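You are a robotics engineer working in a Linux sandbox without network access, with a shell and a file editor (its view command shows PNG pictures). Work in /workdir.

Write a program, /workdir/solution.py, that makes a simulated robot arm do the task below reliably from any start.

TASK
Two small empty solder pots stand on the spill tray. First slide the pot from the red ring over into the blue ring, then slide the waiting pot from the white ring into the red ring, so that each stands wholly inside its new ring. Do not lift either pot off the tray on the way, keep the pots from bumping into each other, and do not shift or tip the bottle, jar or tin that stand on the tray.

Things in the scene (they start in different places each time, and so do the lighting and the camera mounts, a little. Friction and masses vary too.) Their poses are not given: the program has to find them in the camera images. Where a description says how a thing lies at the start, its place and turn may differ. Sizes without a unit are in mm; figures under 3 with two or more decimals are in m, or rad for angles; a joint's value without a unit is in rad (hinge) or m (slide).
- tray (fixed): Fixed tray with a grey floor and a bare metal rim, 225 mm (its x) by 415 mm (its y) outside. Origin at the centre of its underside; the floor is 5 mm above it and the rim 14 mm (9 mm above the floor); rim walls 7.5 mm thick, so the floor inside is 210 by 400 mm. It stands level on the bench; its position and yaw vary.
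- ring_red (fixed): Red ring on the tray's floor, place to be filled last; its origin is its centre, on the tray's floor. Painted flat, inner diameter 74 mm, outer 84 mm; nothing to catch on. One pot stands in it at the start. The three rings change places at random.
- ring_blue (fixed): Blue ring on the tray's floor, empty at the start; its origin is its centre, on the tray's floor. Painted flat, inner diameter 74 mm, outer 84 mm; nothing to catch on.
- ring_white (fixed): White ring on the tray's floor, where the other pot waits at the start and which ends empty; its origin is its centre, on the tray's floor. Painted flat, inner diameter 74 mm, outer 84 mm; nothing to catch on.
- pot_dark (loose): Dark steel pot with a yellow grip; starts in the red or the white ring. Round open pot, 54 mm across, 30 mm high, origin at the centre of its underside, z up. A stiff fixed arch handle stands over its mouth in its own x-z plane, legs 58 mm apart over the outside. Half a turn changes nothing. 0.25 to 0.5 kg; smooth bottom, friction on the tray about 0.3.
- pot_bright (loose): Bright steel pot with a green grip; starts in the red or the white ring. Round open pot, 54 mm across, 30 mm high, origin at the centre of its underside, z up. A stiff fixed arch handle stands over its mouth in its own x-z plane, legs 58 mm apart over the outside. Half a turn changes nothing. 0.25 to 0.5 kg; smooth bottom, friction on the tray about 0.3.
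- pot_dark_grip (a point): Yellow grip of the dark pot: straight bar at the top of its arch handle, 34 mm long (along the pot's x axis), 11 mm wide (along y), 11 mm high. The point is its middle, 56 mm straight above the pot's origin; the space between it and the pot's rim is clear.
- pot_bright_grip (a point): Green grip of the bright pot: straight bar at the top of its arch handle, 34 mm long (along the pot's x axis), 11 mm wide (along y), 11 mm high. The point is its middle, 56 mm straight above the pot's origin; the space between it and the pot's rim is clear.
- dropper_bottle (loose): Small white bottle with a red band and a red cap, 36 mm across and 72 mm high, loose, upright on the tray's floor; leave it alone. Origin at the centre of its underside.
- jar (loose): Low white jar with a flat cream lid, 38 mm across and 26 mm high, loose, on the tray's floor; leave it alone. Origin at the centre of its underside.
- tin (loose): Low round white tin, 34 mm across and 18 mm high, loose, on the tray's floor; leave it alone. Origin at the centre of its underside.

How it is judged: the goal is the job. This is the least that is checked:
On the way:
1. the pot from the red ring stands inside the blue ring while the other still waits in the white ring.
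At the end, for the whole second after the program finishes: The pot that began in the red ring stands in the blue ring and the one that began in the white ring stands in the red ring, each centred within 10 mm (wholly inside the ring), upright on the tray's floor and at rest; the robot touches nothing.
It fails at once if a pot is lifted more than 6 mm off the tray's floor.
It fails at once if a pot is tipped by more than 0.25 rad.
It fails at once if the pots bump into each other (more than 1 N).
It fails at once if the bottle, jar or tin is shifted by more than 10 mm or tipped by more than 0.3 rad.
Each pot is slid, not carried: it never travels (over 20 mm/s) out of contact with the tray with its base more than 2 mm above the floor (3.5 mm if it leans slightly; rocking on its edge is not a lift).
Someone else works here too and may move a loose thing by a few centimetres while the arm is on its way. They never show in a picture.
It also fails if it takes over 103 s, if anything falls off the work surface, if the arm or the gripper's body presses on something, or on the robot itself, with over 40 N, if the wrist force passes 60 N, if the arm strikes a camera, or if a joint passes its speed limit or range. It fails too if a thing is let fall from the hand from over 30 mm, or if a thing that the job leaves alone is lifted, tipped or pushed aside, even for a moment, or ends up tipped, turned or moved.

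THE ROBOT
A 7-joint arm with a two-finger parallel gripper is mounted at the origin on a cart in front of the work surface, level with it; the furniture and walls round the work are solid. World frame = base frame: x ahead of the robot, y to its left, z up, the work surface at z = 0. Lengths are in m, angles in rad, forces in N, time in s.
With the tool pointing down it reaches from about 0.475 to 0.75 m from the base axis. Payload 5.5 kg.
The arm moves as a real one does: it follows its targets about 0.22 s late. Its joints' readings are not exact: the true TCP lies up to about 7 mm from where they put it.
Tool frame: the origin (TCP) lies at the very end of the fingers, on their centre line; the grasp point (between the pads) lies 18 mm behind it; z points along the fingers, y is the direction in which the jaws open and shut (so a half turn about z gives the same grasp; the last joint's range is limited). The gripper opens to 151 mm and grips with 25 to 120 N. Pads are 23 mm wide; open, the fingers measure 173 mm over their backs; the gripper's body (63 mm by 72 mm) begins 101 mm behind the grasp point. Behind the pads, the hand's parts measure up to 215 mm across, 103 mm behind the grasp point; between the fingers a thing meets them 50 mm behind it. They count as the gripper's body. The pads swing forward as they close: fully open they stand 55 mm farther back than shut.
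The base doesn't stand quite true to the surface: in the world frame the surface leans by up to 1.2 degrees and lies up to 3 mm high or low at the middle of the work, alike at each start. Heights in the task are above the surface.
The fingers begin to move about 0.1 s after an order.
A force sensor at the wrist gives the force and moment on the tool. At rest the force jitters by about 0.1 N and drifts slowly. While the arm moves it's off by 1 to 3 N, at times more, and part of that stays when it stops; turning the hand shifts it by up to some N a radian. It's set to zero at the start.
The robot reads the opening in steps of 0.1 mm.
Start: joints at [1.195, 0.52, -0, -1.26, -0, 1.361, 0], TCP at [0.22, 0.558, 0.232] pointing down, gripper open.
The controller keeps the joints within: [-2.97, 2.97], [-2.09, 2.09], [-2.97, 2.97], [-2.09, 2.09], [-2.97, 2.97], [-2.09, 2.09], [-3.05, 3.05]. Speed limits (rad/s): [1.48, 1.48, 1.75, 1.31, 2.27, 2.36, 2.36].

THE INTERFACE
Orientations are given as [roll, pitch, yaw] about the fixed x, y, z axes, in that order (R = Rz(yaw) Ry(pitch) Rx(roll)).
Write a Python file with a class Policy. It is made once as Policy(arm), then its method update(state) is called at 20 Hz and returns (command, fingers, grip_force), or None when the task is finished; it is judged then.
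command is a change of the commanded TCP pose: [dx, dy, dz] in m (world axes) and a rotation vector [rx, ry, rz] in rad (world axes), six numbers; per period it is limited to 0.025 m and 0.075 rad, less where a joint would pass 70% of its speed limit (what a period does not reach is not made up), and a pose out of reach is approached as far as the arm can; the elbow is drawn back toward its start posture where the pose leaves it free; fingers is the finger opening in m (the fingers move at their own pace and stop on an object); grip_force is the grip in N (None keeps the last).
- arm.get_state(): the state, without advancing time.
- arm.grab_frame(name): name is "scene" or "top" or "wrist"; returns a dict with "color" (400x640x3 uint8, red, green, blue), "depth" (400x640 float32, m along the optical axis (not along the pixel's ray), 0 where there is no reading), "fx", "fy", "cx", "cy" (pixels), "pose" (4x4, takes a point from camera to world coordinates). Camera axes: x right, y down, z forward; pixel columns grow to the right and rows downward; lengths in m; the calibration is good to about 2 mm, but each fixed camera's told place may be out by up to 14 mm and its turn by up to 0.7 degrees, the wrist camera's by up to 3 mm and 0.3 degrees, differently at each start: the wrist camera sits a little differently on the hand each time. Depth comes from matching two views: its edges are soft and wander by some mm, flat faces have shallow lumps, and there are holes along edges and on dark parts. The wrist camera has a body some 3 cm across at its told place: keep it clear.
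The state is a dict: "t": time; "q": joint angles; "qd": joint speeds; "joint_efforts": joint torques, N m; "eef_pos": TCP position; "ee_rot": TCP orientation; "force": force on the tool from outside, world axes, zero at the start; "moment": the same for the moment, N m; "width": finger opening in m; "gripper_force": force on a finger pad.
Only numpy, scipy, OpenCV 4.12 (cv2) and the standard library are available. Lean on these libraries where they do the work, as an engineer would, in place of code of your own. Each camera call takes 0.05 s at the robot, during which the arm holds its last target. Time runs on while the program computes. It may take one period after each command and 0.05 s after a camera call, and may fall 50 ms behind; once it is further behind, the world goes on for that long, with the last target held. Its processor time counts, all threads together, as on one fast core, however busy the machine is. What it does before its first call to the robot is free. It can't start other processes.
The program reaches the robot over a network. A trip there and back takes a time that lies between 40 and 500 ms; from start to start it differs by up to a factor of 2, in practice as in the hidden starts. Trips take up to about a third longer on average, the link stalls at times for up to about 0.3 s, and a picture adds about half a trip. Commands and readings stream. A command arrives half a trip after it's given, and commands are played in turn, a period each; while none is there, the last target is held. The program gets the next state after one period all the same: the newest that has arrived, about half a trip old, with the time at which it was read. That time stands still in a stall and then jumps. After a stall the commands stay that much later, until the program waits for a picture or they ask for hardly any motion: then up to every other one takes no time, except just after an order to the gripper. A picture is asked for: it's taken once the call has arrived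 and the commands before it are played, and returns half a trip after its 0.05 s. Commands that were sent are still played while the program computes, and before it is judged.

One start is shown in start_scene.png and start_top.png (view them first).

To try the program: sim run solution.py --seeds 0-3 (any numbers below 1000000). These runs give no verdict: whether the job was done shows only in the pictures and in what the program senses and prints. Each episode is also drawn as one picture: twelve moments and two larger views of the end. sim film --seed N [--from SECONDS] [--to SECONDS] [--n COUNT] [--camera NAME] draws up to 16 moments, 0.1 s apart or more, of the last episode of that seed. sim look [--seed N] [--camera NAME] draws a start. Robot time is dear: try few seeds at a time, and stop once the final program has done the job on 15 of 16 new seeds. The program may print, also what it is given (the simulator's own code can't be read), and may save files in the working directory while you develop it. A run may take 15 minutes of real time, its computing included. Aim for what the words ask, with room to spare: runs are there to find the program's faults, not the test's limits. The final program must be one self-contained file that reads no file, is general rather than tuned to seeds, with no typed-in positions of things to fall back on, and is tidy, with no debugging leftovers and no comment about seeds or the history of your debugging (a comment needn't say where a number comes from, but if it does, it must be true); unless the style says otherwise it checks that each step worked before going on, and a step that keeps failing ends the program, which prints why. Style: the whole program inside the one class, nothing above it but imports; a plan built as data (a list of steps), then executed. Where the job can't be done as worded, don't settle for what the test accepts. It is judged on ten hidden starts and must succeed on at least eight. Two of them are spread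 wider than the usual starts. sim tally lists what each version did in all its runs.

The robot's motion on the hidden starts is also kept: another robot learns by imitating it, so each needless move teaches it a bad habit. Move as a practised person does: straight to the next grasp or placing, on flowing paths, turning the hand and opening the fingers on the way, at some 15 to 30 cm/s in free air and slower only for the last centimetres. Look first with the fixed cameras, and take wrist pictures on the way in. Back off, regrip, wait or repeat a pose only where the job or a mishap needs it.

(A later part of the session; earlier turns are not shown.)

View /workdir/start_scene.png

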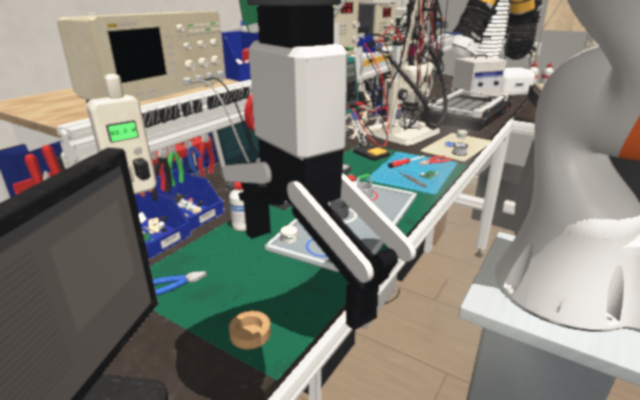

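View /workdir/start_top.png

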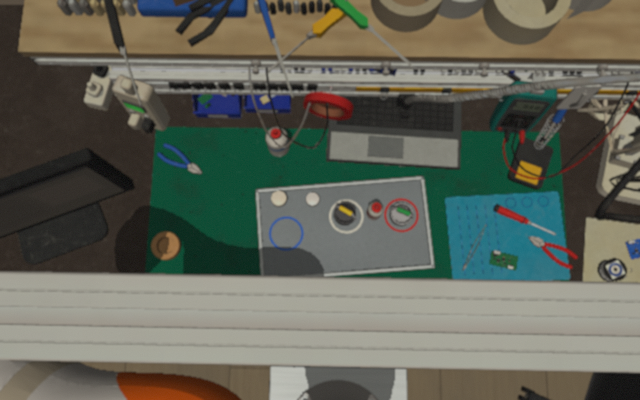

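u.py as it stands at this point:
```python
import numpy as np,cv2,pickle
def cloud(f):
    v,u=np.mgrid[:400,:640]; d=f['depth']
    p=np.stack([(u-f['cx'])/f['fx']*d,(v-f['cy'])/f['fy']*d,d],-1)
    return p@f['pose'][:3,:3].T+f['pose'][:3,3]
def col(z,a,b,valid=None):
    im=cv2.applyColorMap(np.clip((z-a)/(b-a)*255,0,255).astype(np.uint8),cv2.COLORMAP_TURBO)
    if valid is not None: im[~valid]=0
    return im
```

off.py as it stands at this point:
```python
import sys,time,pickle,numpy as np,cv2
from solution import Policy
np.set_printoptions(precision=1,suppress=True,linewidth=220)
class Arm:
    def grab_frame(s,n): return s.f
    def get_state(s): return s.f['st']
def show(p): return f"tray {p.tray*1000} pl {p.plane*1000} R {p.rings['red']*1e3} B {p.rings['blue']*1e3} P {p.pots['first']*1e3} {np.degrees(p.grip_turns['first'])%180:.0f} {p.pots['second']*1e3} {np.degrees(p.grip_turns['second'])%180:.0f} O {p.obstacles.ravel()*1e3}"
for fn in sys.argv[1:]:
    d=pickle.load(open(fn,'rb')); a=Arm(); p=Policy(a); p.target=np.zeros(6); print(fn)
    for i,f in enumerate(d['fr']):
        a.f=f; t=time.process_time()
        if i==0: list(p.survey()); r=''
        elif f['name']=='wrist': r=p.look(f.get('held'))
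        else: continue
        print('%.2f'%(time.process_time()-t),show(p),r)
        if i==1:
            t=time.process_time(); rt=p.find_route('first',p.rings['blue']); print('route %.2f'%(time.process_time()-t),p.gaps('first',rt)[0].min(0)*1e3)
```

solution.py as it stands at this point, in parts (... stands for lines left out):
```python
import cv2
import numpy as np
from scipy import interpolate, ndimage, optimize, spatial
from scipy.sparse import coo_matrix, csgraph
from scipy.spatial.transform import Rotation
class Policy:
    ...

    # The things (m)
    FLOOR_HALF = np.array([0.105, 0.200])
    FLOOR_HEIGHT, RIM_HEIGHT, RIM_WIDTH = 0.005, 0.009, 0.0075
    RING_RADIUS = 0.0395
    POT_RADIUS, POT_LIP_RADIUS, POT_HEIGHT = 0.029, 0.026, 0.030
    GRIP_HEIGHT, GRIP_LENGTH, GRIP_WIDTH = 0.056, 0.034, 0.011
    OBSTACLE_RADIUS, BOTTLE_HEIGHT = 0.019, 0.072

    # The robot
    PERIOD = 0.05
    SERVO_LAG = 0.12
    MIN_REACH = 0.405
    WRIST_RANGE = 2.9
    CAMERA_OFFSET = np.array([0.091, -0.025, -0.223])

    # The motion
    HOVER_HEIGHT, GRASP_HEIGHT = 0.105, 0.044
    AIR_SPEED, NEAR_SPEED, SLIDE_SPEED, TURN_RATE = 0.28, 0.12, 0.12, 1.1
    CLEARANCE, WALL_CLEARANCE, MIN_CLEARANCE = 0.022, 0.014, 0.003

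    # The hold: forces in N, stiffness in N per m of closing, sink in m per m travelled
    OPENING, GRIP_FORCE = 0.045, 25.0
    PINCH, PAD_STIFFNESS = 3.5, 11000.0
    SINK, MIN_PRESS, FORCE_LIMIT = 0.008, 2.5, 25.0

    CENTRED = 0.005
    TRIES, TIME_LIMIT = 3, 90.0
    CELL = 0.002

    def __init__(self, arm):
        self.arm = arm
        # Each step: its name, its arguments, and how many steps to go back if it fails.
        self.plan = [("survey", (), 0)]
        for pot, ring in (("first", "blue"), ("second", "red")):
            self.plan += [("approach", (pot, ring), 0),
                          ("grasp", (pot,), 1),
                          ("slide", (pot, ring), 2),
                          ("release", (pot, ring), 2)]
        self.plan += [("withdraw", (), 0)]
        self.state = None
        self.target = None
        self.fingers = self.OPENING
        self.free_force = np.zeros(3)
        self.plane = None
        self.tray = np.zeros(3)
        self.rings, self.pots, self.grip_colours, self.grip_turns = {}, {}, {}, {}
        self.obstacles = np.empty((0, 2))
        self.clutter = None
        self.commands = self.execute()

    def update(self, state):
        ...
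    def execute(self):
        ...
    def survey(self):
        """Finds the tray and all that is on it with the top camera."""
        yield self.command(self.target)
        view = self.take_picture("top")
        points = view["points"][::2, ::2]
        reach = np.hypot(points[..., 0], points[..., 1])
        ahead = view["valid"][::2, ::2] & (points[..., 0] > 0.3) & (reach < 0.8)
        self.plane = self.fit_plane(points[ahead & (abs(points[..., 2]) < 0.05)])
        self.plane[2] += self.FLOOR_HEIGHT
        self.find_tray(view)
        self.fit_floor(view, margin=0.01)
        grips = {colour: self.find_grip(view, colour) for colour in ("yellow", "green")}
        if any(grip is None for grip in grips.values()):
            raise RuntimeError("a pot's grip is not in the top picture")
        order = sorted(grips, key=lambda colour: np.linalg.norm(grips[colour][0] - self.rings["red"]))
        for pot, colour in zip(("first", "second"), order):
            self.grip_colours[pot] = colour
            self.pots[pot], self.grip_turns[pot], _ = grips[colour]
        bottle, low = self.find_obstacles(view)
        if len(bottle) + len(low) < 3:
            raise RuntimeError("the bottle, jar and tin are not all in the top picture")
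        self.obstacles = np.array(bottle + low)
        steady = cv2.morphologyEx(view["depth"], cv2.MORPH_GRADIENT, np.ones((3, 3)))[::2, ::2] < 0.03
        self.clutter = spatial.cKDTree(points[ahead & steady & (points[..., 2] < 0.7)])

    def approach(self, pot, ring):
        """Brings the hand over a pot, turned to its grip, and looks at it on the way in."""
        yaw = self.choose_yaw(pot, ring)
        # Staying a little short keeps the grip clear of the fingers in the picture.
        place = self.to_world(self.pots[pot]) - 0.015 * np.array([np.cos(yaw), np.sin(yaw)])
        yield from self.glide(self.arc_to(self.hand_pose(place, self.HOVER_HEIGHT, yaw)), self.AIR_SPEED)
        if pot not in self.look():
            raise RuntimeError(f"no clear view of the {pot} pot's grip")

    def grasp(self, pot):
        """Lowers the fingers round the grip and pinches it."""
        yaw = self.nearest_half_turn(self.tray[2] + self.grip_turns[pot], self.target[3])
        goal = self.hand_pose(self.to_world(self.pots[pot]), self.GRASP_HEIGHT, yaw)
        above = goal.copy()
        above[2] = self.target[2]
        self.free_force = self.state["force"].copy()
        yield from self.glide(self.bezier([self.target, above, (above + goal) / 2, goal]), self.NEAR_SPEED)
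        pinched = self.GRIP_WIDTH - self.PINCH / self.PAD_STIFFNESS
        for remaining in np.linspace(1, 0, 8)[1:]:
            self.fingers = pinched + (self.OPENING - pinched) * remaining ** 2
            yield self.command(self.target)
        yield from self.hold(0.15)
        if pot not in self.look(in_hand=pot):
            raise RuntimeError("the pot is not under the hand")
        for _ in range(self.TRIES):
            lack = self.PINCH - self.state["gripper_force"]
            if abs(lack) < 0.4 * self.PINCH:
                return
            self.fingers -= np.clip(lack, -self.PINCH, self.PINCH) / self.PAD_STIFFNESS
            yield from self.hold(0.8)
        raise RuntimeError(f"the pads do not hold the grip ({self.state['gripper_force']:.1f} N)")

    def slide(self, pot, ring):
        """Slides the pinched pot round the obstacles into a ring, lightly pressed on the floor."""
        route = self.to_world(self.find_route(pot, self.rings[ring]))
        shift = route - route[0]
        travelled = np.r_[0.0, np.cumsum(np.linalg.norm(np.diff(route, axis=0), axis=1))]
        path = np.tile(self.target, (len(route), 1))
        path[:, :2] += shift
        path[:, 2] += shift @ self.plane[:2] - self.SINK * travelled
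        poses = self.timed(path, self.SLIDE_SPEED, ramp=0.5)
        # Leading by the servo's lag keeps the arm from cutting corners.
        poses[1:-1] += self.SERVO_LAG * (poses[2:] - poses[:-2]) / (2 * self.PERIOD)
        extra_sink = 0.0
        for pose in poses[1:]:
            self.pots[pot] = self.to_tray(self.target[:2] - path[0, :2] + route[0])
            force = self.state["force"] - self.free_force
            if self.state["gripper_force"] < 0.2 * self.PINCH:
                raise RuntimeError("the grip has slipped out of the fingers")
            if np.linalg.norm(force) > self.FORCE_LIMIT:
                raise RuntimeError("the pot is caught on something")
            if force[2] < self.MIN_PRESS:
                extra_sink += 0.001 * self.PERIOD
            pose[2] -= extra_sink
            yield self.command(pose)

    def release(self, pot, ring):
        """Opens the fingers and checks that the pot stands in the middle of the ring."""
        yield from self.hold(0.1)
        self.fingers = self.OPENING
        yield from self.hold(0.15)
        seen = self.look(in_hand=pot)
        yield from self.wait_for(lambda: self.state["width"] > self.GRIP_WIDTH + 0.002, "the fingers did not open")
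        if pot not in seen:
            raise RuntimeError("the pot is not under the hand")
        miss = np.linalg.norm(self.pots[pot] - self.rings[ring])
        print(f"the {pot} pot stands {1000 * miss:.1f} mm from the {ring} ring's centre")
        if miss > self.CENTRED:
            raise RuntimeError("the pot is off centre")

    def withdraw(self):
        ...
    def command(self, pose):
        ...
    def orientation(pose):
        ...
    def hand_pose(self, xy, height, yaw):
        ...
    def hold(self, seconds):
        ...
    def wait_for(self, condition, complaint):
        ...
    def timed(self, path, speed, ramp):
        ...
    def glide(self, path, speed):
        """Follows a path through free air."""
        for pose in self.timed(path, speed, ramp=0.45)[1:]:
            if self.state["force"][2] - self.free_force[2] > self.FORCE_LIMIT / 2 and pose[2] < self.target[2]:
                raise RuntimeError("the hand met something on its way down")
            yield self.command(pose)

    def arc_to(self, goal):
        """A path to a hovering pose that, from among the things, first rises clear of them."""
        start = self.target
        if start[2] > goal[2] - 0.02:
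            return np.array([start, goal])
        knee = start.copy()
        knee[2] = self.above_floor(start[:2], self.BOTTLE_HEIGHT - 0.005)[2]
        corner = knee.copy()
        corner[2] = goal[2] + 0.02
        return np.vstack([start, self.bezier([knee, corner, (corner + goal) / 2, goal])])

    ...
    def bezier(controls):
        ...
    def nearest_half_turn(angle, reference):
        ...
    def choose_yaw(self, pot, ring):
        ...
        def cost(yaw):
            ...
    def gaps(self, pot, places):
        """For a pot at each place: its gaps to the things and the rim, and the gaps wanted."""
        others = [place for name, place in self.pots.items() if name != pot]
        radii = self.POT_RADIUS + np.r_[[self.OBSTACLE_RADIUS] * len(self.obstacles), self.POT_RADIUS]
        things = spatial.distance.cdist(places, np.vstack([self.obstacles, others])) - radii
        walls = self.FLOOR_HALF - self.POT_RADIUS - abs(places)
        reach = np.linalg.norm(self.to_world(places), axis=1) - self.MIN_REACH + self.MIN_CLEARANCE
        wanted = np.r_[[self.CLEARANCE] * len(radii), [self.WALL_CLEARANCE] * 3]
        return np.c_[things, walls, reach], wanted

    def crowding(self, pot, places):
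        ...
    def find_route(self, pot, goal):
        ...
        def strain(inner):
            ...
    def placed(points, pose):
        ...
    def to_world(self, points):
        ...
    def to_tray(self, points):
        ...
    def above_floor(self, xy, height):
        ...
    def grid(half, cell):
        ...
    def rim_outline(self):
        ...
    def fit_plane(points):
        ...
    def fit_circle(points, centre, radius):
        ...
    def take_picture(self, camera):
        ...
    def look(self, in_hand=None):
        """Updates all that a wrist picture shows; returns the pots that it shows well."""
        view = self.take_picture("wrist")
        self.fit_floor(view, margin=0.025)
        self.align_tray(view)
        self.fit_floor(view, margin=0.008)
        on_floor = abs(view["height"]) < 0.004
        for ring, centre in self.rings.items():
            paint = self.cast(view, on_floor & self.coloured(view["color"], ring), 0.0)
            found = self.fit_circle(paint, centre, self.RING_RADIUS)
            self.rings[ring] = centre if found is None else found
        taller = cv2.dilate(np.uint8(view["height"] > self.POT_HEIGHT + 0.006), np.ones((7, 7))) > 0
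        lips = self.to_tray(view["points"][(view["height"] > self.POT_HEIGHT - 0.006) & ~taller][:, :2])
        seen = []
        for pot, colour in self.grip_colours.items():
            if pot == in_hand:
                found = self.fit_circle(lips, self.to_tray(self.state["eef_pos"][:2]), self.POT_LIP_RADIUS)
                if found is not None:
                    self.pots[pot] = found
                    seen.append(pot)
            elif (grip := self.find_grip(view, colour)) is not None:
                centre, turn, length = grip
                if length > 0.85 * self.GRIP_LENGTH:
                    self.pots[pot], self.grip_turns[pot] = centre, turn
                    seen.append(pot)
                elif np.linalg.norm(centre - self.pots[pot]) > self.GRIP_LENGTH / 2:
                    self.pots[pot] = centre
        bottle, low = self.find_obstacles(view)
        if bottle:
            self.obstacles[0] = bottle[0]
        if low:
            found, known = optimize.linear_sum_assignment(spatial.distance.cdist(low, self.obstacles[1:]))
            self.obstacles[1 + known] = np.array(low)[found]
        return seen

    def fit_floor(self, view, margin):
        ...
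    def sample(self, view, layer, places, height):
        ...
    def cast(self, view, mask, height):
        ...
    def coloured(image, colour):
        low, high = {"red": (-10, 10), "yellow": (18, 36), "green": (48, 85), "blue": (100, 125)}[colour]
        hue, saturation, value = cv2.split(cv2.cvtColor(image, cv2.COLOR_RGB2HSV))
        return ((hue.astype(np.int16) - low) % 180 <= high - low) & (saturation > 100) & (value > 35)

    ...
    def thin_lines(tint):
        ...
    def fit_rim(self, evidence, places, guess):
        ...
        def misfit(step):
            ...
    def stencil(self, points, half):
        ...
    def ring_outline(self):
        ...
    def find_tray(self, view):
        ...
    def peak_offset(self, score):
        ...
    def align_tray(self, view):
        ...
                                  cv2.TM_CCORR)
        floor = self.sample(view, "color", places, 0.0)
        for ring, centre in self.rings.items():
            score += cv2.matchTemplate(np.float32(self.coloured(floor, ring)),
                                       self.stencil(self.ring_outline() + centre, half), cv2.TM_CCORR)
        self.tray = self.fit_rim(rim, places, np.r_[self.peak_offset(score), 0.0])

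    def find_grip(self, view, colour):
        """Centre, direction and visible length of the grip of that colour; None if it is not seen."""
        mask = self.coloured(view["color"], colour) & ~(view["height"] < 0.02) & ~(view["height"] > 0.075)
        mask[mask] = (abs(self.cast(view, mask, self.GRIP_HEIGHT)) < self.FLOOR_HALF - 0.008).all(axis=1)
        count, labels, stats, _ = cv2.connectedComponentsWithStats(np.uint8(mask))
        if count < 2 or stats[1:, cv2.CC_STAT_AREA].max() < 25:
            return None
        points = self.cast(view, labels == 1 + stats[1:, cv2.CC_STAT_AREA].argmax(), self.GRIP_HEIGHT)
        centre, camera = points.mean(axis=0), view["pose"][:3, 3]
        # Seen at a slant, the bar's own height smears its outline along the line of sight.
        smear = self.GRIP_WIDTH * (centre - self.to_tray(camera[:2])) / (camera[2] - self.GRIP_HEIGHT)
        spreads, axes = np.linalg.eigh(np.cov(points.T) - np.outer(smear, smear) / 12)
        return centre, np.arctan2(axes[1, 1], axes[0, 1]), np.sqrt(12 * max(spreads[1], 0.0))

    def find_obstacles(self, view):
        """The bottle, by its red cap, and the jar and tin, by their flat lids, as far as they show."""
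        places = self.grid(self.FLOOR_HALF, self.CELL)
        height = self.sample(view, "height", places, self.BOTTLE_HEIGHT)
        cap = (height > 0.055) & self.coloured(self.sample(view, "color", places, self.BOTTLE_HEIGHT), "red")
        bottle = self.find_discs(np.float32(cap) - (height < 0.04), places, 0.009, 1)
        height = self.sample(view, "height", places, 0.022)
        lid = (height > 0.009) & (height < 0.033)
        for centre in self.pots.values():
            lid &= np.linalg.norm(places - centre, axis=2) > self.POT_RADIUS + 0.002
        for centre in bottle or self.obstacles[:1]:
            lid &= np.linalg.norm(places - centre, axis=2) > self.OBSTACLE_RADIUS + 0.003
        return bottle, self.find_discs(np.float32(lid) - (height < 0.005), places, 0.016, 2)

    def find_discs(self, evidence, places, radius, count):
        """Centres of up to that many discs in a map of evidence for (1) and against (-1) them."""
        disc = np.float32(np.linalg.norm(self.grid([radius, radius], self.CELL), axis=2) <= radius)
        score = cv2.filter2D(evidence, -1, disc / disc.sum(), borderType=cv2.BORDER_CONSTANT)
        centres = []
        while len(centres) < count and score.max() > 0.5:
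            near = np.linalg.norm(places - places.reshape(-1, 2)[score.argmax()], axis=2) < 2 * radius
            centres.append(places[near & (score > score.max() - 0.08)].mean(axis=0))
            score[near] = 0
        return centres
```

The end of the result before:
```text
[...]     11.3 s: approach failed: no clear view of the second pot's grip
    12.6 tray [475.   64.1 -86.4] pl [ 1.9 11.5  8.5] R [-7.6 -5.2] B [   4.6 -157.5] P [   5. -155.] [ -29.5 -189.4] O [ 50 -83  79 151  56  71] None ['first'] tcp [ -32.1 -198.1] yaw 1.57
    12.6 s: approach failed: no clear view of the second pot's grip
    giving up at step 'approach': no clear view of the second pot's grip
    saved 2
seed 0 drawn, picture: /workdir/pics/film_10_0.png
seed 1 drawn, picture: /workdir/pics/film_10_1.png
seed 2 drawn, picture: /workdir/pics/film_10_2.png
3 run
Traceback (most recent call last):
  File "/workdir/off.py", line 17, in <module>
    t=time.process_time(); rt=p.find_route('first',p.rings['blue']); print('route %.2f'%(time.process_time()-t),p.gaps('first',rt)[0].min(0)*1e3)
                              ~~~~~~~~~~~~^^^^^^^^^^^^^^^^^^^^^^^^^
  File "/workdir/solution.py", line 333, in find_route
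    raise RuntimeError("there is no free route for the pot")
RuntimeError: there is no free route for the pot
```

```bash
cd /workdir; python -c "
from u import *
rows=[]
for k in (2,3,4):
    d=pickle.load(open(f'data/r_{k}.pkl','rb'))
    ims=[f['color'][...,::-1].copy() for f in d['fr'][1:7]]
    rows+= [np.hstack(ims[:3]),np.hstack(ims[3:])]
cv2.imwrite('pics/m.png',np.vstack(rows[:4]))
import glob
for fn in sorted(glob.glob('data/[rp]*.pkl')):
  d=pickle.load(open(fn,'rb'))
  for f in d['fr'][:2]:
    P=cloud(f);h=cv2.cvtColor(f['color'],cv2.COLOR_RGB2HSV); g=(h[...,0]>45)&(h[...,0]<95)&(h[...,1]>90)&(f['depth']>0)&(P[...,0]<.6)&(abs(P[...,1])<.35)
    z0=np.median(P[g,2]); a=g&(P[...,2]>z0+.045)&(P[...,2]<z0+.08); b=g&(P[...,2]<z0+.01)
    print(fn,f['name'],'grip',np.percentile(h[a],[5,50,95],axis=0).T.astype(int).tolist() if a.any() else None,'mat',np.percentile(h[b],[1,50,95],axis=0).T.astype(int).tolist())
"
```

View /workdir/pics/m.png

View /workdir/pics/film_10_0.png

```text
data/p1_0.pkl top grip [[63, 65, 66], [97, 145, 159], [135, 143, 148]] mat [[75, 79, 80], [122, 188, 203], [78, 87, 89]]
data/p1_0.pkl wrist grip [[67, 68, 69], [119, 219, 228], [94, 105, 109]] mat [[76, 79, 80], [129, 255, 255], [56, 128, 131]]
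data/p1_1.pkl top grip [[62, 64, 66], [103, 146, 168], [114, 139, 146]] mat [[75, 78, 94], [122, 191, 208], [78, 87, 151]]
data/p1_1.pkl wrist grip [[59, 63, 64], [108, 170, 177], [151, 212, 222]] mat [[70, 76, 78], [111, 219, 255], [70, 126, 131]]
data/p1_2.pkl top grip [[62, 65, 66], [93, 131, 149], [118, 139, 155]] mat [[75, 78, 79], [120, 195, 211], [71, 82, 86]]
data/p1_2.pkl wrist grip [[65, 68, 68], [134, 189, 225], [96, 198, 233]] mat [[75, 78, 79], [126, 255, 255], [45, 107, 113]]
data/r_0.pkl top grip [[62, 65, 66], [94, 135, 150], [110, 137, 155]] mat [[75, 78, 79], [121, 196, 211], [71, 82, 85]]
data/r_0.pkl wrist grip [[65, 68, 68], [126, 192, 228], [79, 191, 230]] mat [[75, 78, 79], [126, 255, 255], [44, 104, 108]]
data/r_1.pkl top grip [[64, 66, 67], [105, 154, 164], [141, 154, 164]] mat [[76, 79, 80], [118, 192, 208], [78, 86, 89]]
data/r_1.pkl wrist grip [[64, 67, 75], [116, 219, 227], [104, 111, 114]] mat [[75, 79, 94], [114, 255, 255], [50, 137, 238]]
data/r_2.pkl top grip [[62, 65, 66], [94, 135, 150], [110, 137, 155]] mat [[75, 78, 79], [121, 196, 211], [71, 82, 85]]
data/r_2.pkl wrist grip [[65, 68, 68], [126, 192, 228], [79, 191, 230]] mat [[75, 78, 79], [126, 255, 255], [44, 104, 108]]
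data/r_3.pkl top grip [[61, 65, 66], [108, 156, 166], [124, 140, 146]] mat [[75, 78, 94], [122, 191, 208], [78, 87, 151]]
data/r_3.pkl wrist grip [[59, 65, 65], [102, 192, 204], [148, 216, 226]] mat [[69, 77, 93], [119, 255, 255], [75, 127, 225]]
data/r_4.pkl top grip [[63, 65, 66], [98, 129, 154], [134, 143, 146]] mat [[75, 79, 80], [120, 188, 203], [78, 87, 89]]
data/r_4.pkl wrist grip [[67, 68, 69], [122, 219, 228], [88, 96, 119]] mat [[76, 79, 80], [155, 255, 255], [50, 117, 121]]
```

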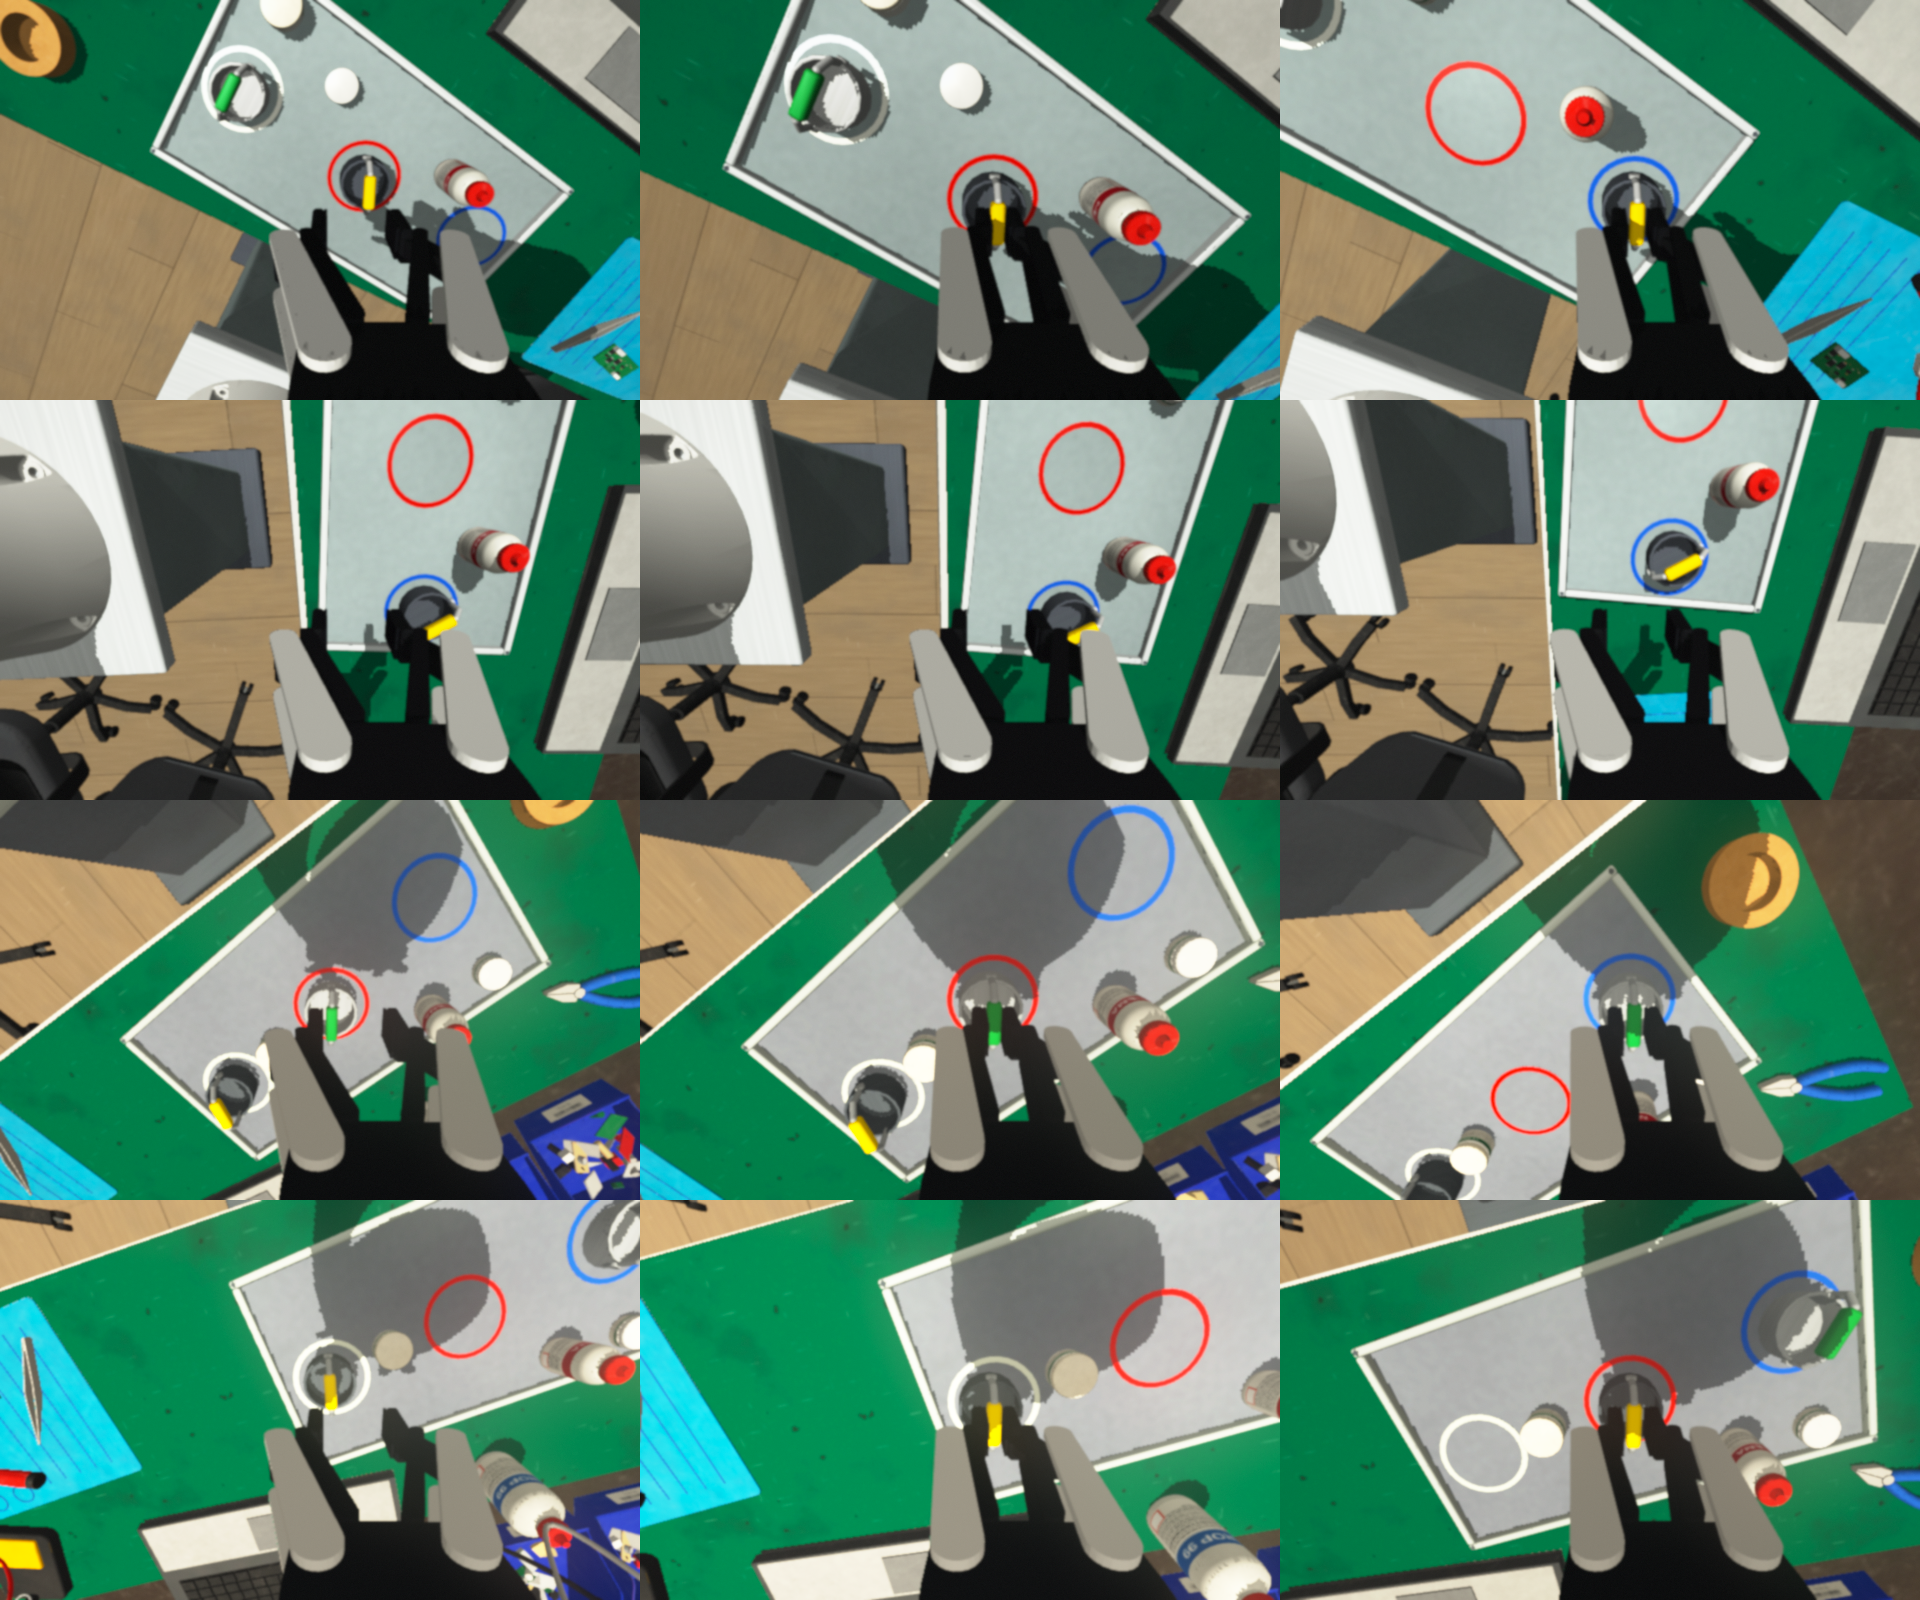

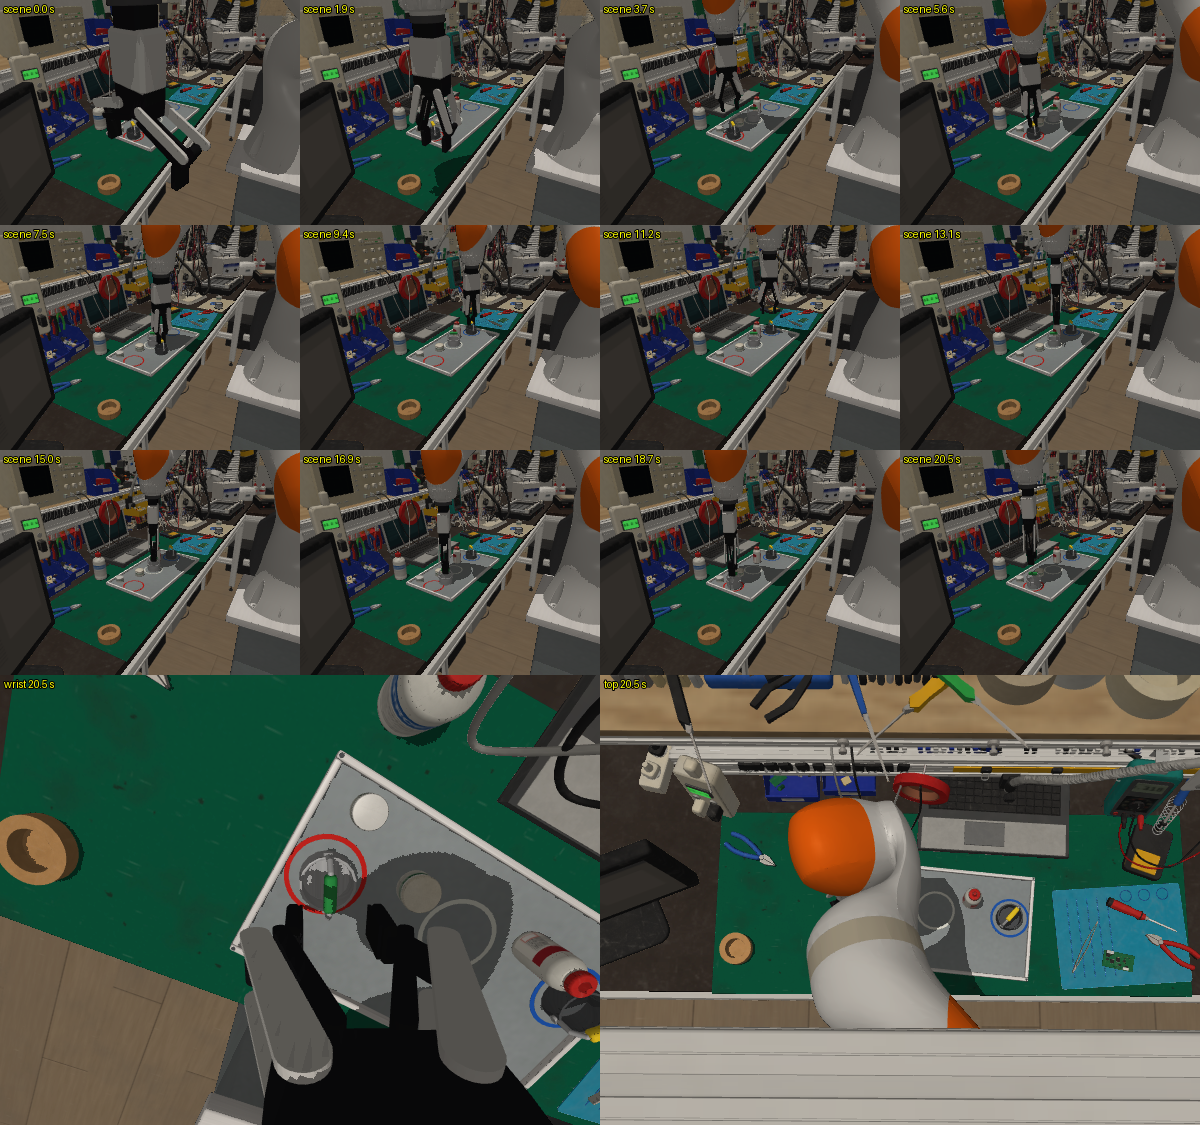

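```bash
cd /workdir; cat > ed.py <<'E'
s=open('solution.py').read()
def rep(a,b):
    global s
    assert s.count(a)==1,(a,s.count(a)); s=s.replace(a,b)
def between(a,b,new):
    global s
    i=s.index(a); j=s.index(b,i) if b else len(s); s=s[:i]+new+s[j:]
def save(): open('solution.py','w').write(s)
E
python - <<'E'
from ed import *
rep('"green": (48, 85)','"green": (48, 74)')
rep("OBSTACLE_RADIUS, BOTTLE_HEIGHT = 0.019, 0.072","OBSTACLE_RADIUS, CAP_HEIGHT, LID_HEIGHTS = 0.019, 0.066, (0.018, 0.026)\n    MAX_NUDGE = 0.08")
rep("self.BOTTLE_HEIGHT - 0.005)[2]","self.GRIP_HEIGHT + self.GRIP_WIDTH)[2]")
rep("    MIN_REACH = 0.405\n","    TOOL_LENGTH, MIN_WRIST_REACH, MAX_LEAN = 0.409, 0.404, 0.1\n")
rep("CENTRED = 0.005","CENTRED = 0.006")
rep('''        reach = np.linalg.norm(self.to_world(places), axis=1) - self.MIN_REACH + self.MIN_CLEARANCE
''','''        reach = np.linalg.norm(self.to_world(places), axis=1) - self.MIN_WRIST_REACH + self.MAX_LEAN * self.TOOL_LENGTH
''')
rep("its gaps to the things and the rim, and","its gaps to the things, the rim and the arm's inner reach, and")
between("    def find_grip","",'''    def find_grip(self, view, colour):
        """Centre, direction and visible length of the grip of that colour; None if it is not seen."""
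        mask = self.coloured(view["color"], colour) & ~(abs(view["height"] - 0.05) > 0.025)
        mask[mask] = (abs(self.cast(view, mask, self.GRIP_HEIGHT)) < self.FLOOR_HALF - 0.008).all(axis=1)
        count, labels = cv2.connectedComponents(np.uint8(mask))
        raised = np.bincount(labels[mask & (view["height"] > 0.035)], minlength=count)
        if raised.max() < 15:
            return None
        points = self.cast(view, labels == raised.argmax(), self.GRIP_HEIGHT)
        centre, camera = points.mean(axis=0), view["pose"][:3, 3]
        # Seen at a slant, the bar's own height smears its outline along the line of sight.
        smear = self.GRIP_WIDTH * (centre - self.to_tray(camera[:2])) / (camera[2] - self.GRIP_HEIGHT)
        spreads, axes = np.linalg.eigh(np.cov(points.T) - np.outer(smear, smear) / 12)
        width, length = np.sqrt(12 * np.maximum(spreads, 0.0))
        if width < self.GRIP_WIDTH / 2 or length > 1.5 * self.GRIP_LENGTH:
            return None
        return centre, np.arctan2(axes[1, 1], axes[0, 1]), length

    def find_obstacles(self, view, depth_error):
        """Finds the bottle by its red cap and the jar and tin by their flat lids, as far as they show."""
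        places = self.grid(self.FLOOR_HALF, self.CELL)
        height = self.sample(view, "height", places, self.CAP_HEIGHT)
        cap = self.coloured(self.sample(view, "color", places, self.CAP_HEIGHT), "red") & (height > 0.05)
        self.place_discs(self.obstacles[:1], np.float32(cap) - (height < 0.04), places, 0.010)
        heights = [self.sample(view, "height", places, level) for level in self.LID_HEIGHTS]
        lid = np.any([abs(seen - level) < depth_error for seen, level in zip(heights, self.LID_HEIGHTS)], axis=0)
        lid &= ~(np.linalg.norm(places - self.obstacles[0], axis=2) < self.OBSTACLE_RADIUS + 0.003)
        for centre in self.pots.values():
            lid &= np.linalg.norm(places - centre, axis=2) > self.POT_RADIUS + 0.002
        self.place_discs(self.obstacles[1:], np.float32(lid) - (heights[0] < 0.005), places, 0.016)

    def place_discs(self, centres, evidence, places, radius):
        """Updates discs' centres (NaN if unknown) from a map of evidence for (1) and against (-1) them."""
        disc = np.float32(np.linalg.norm(self.grid([radius, radius], self.CELL), axis=2) <= radius)
        score = cv2.filter2D(evidence, -1, disc / disc.sum(), borderType=cv2.BORDER_CONSTANT)
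        before = ndimage.map_coordinates(score, np.nan_to_num((centres - places[0, 0]) / self.CELL, nan=-1).T, order=1)
        found = []
        while len(found) < len(centres) and (best := score.max()) > 0.5:
            near = np.linalg.norm(places - places.reshape(-1, 2)[score.argmax()], axis=2) < 2 * radius
            found.append(np.r_[places[near & (score > best - 0.08)].mean(axis=0), best])
            score[near] = 0
        found = np.reshape(found, (-1, 3))
        moves = np.nan_to_num(spatial.distance.cdist(found[:, :2], centres))
        for new, old in zip(*optimize.linear_sum_assignment(moves)):
            # A half-hidden disc is placed badly, so it only counts if the old place fits far worse.
            if moves[new, old] < self.MAX_NUDGE and found[new, 2] > min(0.85, before[old] + 0.35):
                centres[old] = found[new, :2]
''')
rep("self.obstacles = np.empty((0, 2))","self.obstacles = np.full((3, 2), np.nan)")
between("        bottle, low = self.find_obstacles(view)\n        if len","        steady",'''        self.find_obstacles(view, depth_error=0.009)
        if np.isnan(self.obstacles).any():
            raise RuntimeError("the bottle, jar and tin are not all in the top picture")
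''')
between("                centre, turn, length = grip","        return seen",'''                centre, turn, length = grip
                moved = np.linalg.norm(centre - self.pots[pot])
                if moved < self.MAX_NUDGE and length > 0.85 * self.GRIP_LENGTH:
                    self.pots[pot], self.grip_turns[pot] = centre, turn
                    seen.append(pot)
                elif self.GRIP_LENGTH / 2 < moved < self.MAX_NUDGE:
                    self.pots[pot] = centre
        self.find_obstacles(view, depth_error=0.004)
''')
rep('''        place = self.to_world(self.pots[pot]) - 0.015 * np.array([np.cos(yaw), np.sin(yaw)])
''','''        place = self.to_world(self.pots[pot]) - self.stand_off * np.array([np.cos(yaw), np.sin(yaw)])
''')
rep('''        if pot not in self.look():
''','''        if pot not in self.look():
            self.stand_off += self.STAND_OFF
''')
rep('''pot's grip")

    def grasp''','''pot's grip")
        self.stand_off = self.STAND_OFF

    def grasp''')
rep("HOVER_HEIGHT, GRASP_HEIGHT = 0.105, 0.044","HOVER_HEIGHT, GRASP_HEIGHT, STAND_OFF = 0.105, 0.044, 0.018")
rep("        self.free_force = np.zeros(3)\n","        self.stand_off = self.STAND_OFF\n        self.free_force = np.zeros(3)\n")
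rep('''        poses = self.timed(path, self.SLIDE_SPEED, ramp=0.5)
''','''        poses = self.timed(self.leaned(path), self.SLIDE_SPEED, ramp=0.5)
''')
rep('''        extra_sink = 0.0
        for pose in poses[1:]:
''','''        extra_sink, pinched = 0.0, self.fingers
        jaw_axis = np.array([np.sin(self.target[3]), -np.cos(self.target[3])])
        for pose in poses[1:]:
''')
rep('''            pose[2] -= extra_sink
''','''            pose[2] -= extra_sink
            # Pads that lean sideways meet the bar askew and so find it wider.
            self.fingers = pinched + self.SKEW_WIDTH * abs((pose[4:] - path[0, 4:]) @ jaw_axis)
''')
rep("PINCH, PAD_STIFFNESS = 3.5, 11000.0","PINCH, PAD_STIFFNESS, SKEW_WIDTH = 3.5, 11000.0, 0.005")
rep('''    def arc_to(''','''    def leaned(self, path):
        """A sliding path with the hand leaning away from the base where the elbow cannot fold enough."""
        wrists = path[:, :2] - self.TOOL_LENGTH * path[:, 4:]
        reach = np.linalg.norm(wrists, axis=1, keepdims=True)
        lack = 0.003 * np.logaddexp(0.0, (self.MIN_WRIST_REACH - reach) / 0.003)
        outward, along = wrists / reach, np.array([np.cos(path[0, 3]), np.sin(path[0, 3])])
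        # Leaning along the grip merely pivots the pads on it, so that direction is preferred.
        direction = 0.1 * outward + np.outer(outward @ along, along)
        lean = direction * lack / self.TOOL_LENGTH / np.sum(direction * outward, axis=1, keepdims=True)
        lean -= lean[0]
        path = path.copy()
        path[:, :2] -= (self.GRIP_HEIGHT - self.GRASP_HEIGHT) * lean
        path[:, 4:] -= lean
        return path

    def arc_to(''')
rep('''        yield from self.hold(0.15)
        seen''','''        yield from self.hold(0.2)
        seen''')
save()
E
sed -i "s/f.get('held')/f.get('held')/" off.py; OMP_NUM_THREADS=1 python off.py data/p1_[02].pkl data/r_[1-4].pkl | cut -c1-230
```

```text
data/p1_0.pkl
0.33 tray [ 497.6   -3.2 -107.1] pl [-6.8 15.3 13.8] R [  5.6 156.7] B [  19.5 -159.6] P [  5.1 160.1] 143 [20.9 -3.5] 30 O [ 50.2 -74.3  40.2  74.9  79.2 158.5] 
0.13 tray [495.8  -3.  -92. ] pl [ 1.2 20.4  8.6] R [  6.5 159.5] B [  17.8 -158.7] P [  3.9 161. ] 143 [17.8 -3. ] 32 O [ 50.2 -74.3  40.3  74.1  81.  157. ] ['first', 'second']
route 0.05 [23.7 21.6 29.2 18.2 17.5 10.  74. ]
0.13 tray [496.6  -2.8 -92.1] pl [ 1.  20.4  8.7] R [  5.9 159.2] B [  17.1 -159. ] P [  3.2 160.9] 145 [17.2 -3.4] 32 O [ 50.2 -74.3  39.3  73.7  79.5 156. ] ['first', 'second']
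0.13 tray [495.8  -2.5 -92.1] pl [ 0.9 20.2  8.5] R [  6.6 158.7] B [  17.8 -159.3] P [  3.9 160.3] 143 [17.7 -3.8] 31 O [ 50.2 -74.3  40.7  73.5  80.  156. ] ['first', 'second']
0.13 tray [496.4  -4.3 -92. ] pl [ 1.  20.4  8.5] R [  5.8 160.2] B [  17.8 -159.3] P [  3.3 161.9] 143 [17.1 -2.2] 31 O [ 50.2 -74.3  40.2  75.2  79.  157. ] ['first', 'second']
0.13 tray [494.2  -6.1 -96.8] pl [-2.8 16.5 11.7] R [  6.2 159.3] B [  18.7 -158.5] P [  3.4 161.3] 143 [18.8 -3.1] 30 O [ 47.2 -76.2  40.6  73.   79.5 156. ] ['first', 'second']
0.13 tray [494.9  -6.3 -96.8] pl [-2.9 16.1 11.8] R [  5.4 159.2] B [  17.8 -158.9] P [  2.5 161.2] 144 [17.8 -3.2] 30 O [ 46.8 -75.9  40.6  73.   79.2 156.4] ['first', 'second']
0.13 tray [494.2  -6.  -97.1] pl [-2.7 16.4 11.5] R [  6.3 158.8] B [  18.8 -159.2] P [  3.4 161. ] 143 [18.4 -3.5] 30 O [ 47.1 -77.1  40.   72.7  81.  155. ] ['first', 'second']
0.13 tray [ 494.1   -7.3 -101.8] pl [-2.6 16.7 11.4] R [  5.7 159.9] B [  19.8 -157.7] P [  2.9 162.1] 144 [18.7 -2.1] 31 O [ 47.1 -77.1  40.5  74.   79.  157. ] ['first', 'second']
data/p1_2.pkl
0.31 tray [481.2  72.8 -84.1] pl [-2.7 17.  18.8] R [-6.7 -5.4] B [   4.1 -157. ] P [-7.1 -3.1] 31 [ -1.5 151.1] 1 O [ 50.  -84.4  81.3 153.1  55.   71. ] 
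0.14 tray [473.8  65.7 -84. ] pl [ 0.1 12.9  9.7] R [-8.2 -3.4] B [   3.5 -155.5] P [-8.7 -3.5] 34 [ -4.2 152.7] 2 O [ 48.6 -85.   79.8 153.3  56.7  72.7] ['first', 'second']
route 0.03 [ 18.  132.   52.3  98.3  58.1  15.5  86.2]
0.12 tray [473.8  66.  -88. ] pl [-0.  12.5  9.8] R [-8.3 -3.7] B [   3.8 -155.9] P [-8.8 -3.6] 35 [ -5.3 152.5] 3 O [ 48.8 -85.2  79.  153.   56.7  72.7] ['first', 'second']
0.13 tray [473.1  66.3 -87.2] pl [ 0.6 13.1  9.2] R [-7.5 -3.8] B [   4.3 -155.7] P [-7.8 -3.5] 33 [ -4.  152.2] 3 O [ 49.  -86.   80.  153.   56.8  72.4] ['first', 'second']
0.13 tray [473.3  66.3 -89.7] pl [ 0.4 12.7  9.2] R [-8.2 -3.9] B [   4.4 -155.7] P [-8.3 -3.6] 33 [ -4.9 152.1] 4 O [ 48.8 -86.2  79.8 153.3  57.   73. ] ['first', 'second']
0.13 tray [472.9  69.7 -81.8] pl [-1.7 14.1 10.5] R [-8.3 -5.1] B [   2.7 -157.1] P [-8.7 -5. ] 31 [ -4.2 150.8] 2 O [ 47.7 -89.3  82.3 153.1  57.   72. ] ['first', 'second']
0.13 tray [472.2  69.9 -82. ] pl [-2.2 14.6 10.8] R [-7.4 -5.3] B [   4.  -157.4] P [-7.7 -5.3] 31 [ -3.3 150.3] 3 O [ 48.2 -89.6  82.9 153.7  58.   72. ] ['first', 'second']
0.13 tray [473.1  68.3 -83.5] pl [-2.  14.7 10.4] R [-8.  -3.3] B [   3.7 -155.1] P [-8.4 -3. ] 32 [ -4.  152.4] 2 O [ 46.9 -88.3  82.1 155.8  56.8  74.4] ['first', 'second']
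0.13 tray [473.2  68.3 -79. ] pl [-2.  14.8 10.3] R [-8.4 -3.5] B [   2.6 -155.7] P [-8.9 -3. ] 34 [ -3.9 152. ] 1 O [ 46.9 -88.3  82.  155.   57.2  73.6] ['first', 'second']
data/r_1.pkl
0.27 tray [  463.7    15.4 -3123.4] pl [-15.1   2.   21.3] R [  6.4 149.3] B [  25.  -149.1] P [  1.2 151.4] 143 [ 4.2 -1.3] 31 O [ -12.7  -80.2  -79.9 -154.2  -57.1   81.7] 
0.11 tray [  466.7    25.2 -3123.5] pl [-1.6 10.  10.6] R [  6.6 151.4] B [  25.  -149.1] P [  2.6 154. ] 144 [4.3 1.3] 36 O [ -13.4  -84.5  -79.9 -154.2  -55.6   84.8] ['first', 'second']
route 0.04 [18.9 57.  39.7  7.1  6.7 17.  34.9]
0.10 tray [  465.9    25.3 -3115.5] pl [-0.9  9.4 10.1] R [  6.8 151.5] B [  25.  -149.1] P [  3.5 153.9] 144 [3.4 1.3] 35 O [ -13.4  -84.5  -79.9 -154.2  -56.    85. ] ['first', 'second']
data/r_2.pkl
0.23 tray [481.2  72.8 -84. ] pl [-7.3 18.3 21. ] R [-6.8 -5.4] B [   4.  -157.1] P [-6.9 -3.5] 31 [ -1.2 150.8] 180 O [ 52.2 -83.3  80.8 153.3  56.   72. ] 
0.10 tray [473.6  67.2 -85.5] pl [ 0.  13.1  9.5] R [-8.1 -5.1] B [   3.2 -157.1] P [-9.1 -4.7] 34 [ -4.3 151.3] 3 O [ 48.8 -86.8  80.8 153.3  57.   71. ] ['first', 'second']
route 0.02 [ 18.  133.8  52.5  98.1  58.3  13.9  86.1]
0.09 tray [473.5  67.1 -90.3] pl [ 0.2 12.6  9.1] R [-8.2 -4.6] B [   4.3 -156.6] P [-8.9 -4.2] 34 [ -4.8 151.5] 3 O [ 48.9 -87.2  80.8 153.3  56.7  71.3] ['first', 'second']
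0.10 tray [474.4  66.8 -89.2] pl [ 0.8 10.3  8.5] R [-8.9 -5.8] B [   3.3 -158.1] P [   3.7 -155.7] 34 [ -4.8 151.5] 3 O [ 46.8 -82.8  80.8 153.3  56.7  71.3] ['first']
0.10 tray [475.1  66.5 -89. ] pl [ 1.9 12.2  8.9] R [-8.  -6.7] B [   4.6 -159. ] P [   6.9 -155.1] 38 [ -4.8 151.5] 3 O [ 53.9 -85.2  80.8 153.3  56.7  71.3] ['first']
0.10 tray [474.3  66.3 -88.5] pl [ 1.8 12.4  8.9] R [-6.8 -6.6] B [   5.4 -158.9] P [   5.8 -153.5] 38 [ -4.8 151.5] 3 O [ 55.4 -85.4  80.8 153.3  56.7  71.3] ['first']
0.10 tray [475.   64.1 -86.4] pl [ 1.9 11.5  8.5] R [-7.6 -5.2] B [   4.6 -157.5] P [   5.1 -154.9] 34 [ -4.8 151.5] 3 O [ 53.  -82.6  80.8 153.3  56.7  71.3] ['first']
data/r_3.pkl
0.31 tray [  473.6   160.9 -3053.2] pl [-6.6 23.8 -0.1] R [-6.5 -0.6] B [  16.5 -149.2] P [-5.5  0.7] 144 [-13.8 151.8] 160 O [ -80.   -82.4   -9.3   79.2  -80.  -153. ] 
0.12 tray [  487.3   140.  -3048.8] pl [ 1. 15.  9.] R [-6.2 -0.6] B [  15.9 -148.1] P [-5.1  0.9] 140 [-12.2 152. ] 162 O [ -80.   -82.4   -9.3   79.2  -79.2 -151.6] ['first', 'second']
route 0.03 [ 37.8  30.4  46.7  93.2  60.1  22.9 148.7]
0.13 tray [  486.4   139.8 -3049.6] pl [ 0.  14.8  9.3] R [-6.7 -0.8] B [  15.4 -148.3] P [-3.7  2. ] 140 [-13.  151.8] 160 O [ -85.   -83.    -3.7   81.9  -79.6 -151.2] ['first', 'second']
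0.12 tray [  487.    141.6 -3049.5] pl [-0.4 17.3  9.2] R [-5.9 -0. ] B [  15.9 -147.6] P [  15.5 -146.1] 140 [-13.  151.8] 160 O [ -85.   -83.    -5.    78.1  -79.6 -151.2] ['first']
0.12 tray [  486.5   139.3 -3049. ] pl [ 0.6 12.8  9.1] R [-7.3  0.1] B [  14.6 -147.5] P [  15.5 -146.1] 140 [-13.4 152.5] 162 O [ -83.8  -86.8   -6.7   82.   -79.6 -151.2] ['second']
0.11 tray [  486.2   139.3 -3042.7] pl [ 1.4 12.1  8.6] R [-7.7  0.2] B [  14.6 -147.5] P [  15.5 -146.1] 140 [-11.9 155.1] 162 O [ -83.8  -86.8   -5.6   82.7  -79.6 -151.2] ['second']
0.13 tray [  487.7   139.9 -3051.9] pl [ 1.  14.8  8.8] R [-6.6 -0.7] B [  15.8 -148.3] P [  16.1 -146.5] 139 [-6.4  0.8] 162 O [ -85.3  -84.    -5.3   79.3  -78.  -151. ] ['first', 'second']
data/r_4.pkl
0.29 tray [ 497.6   -3.2 -107.1] pl [-15.3  16.8  18.1] R [  5.6 156.7] B [  19.5 -159.6] P [  5.5 161.1] 144 [19.8 -4.4] 33 O [ 50.  -73.   40.4  73.8  78.6 160. ] 
0.11 tray [497.5  -4.2 -98.5] pl [-0.6 12.3 10.8] R [  6.  156.4] B [  18.9 -161.2] P [  4.4 158.6] 144 [18.  -4.6] 31 O [ 52.2 -82.   40.4  73.8  78.6 160. ] ['first', 'second']
route 0.06 [21.9 20.9 26.2 18.3 17.7  9.8 75.7]
0.12 tray [498.2  -4.  -98.6] pl [-0.8 12.4 10.7] R [  5.5 156.6] B [  18.4 -161.1] P [  3.1 159.2] 144 [17.4 -4.6] 31 O [ 52.2 -82.   40.4  73.8  78.6 160. ] ['first', 'second']
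0.11 tray [495.3  -5.9 -89.9] pl [-2.6  7.7 10.4] R [  5.5 156.6] B [  19.  -161.8] P [  18.9 -158.5] 144 [20.4 -4.9] 30 O [ 53.8 -72.8  38.8  62.4  78.6 160. ] ['first', 'second']
0.12 tray [494.1  -7.  -99.5] pl [-3.  17.4 11.6] R [  5.9 159.7] B [  19.1 -158.2] P [  18.9 -158.5] 144 [18.9 -2.4] 30 O [ 47.4 -75.6  40.9  74.3  79.2 155.6] ['second']
0.11 tray [494.8  -6.8 -99.8] pl [-3.1 17.6 11.4] R [  5.3 159.5] B [  19.1 -158.2] P [  19.  -155.4] 142 [17.8 -2.6] 30 O [ 46.3 -77.8  40.2  73.4  79.5 156. ] ['first', 'second']
0.10 tray [494.3  -4.5 -99.9] pl [-4.6 19.8 11.6] R [  6.2 158.2] B [  19.7 -159.4] P [  19.  -155.4] 142 [  6.  156.5] 30 O [ 46.3 -77.8  41.4  74.4  79.3 157.3] ['second']
```

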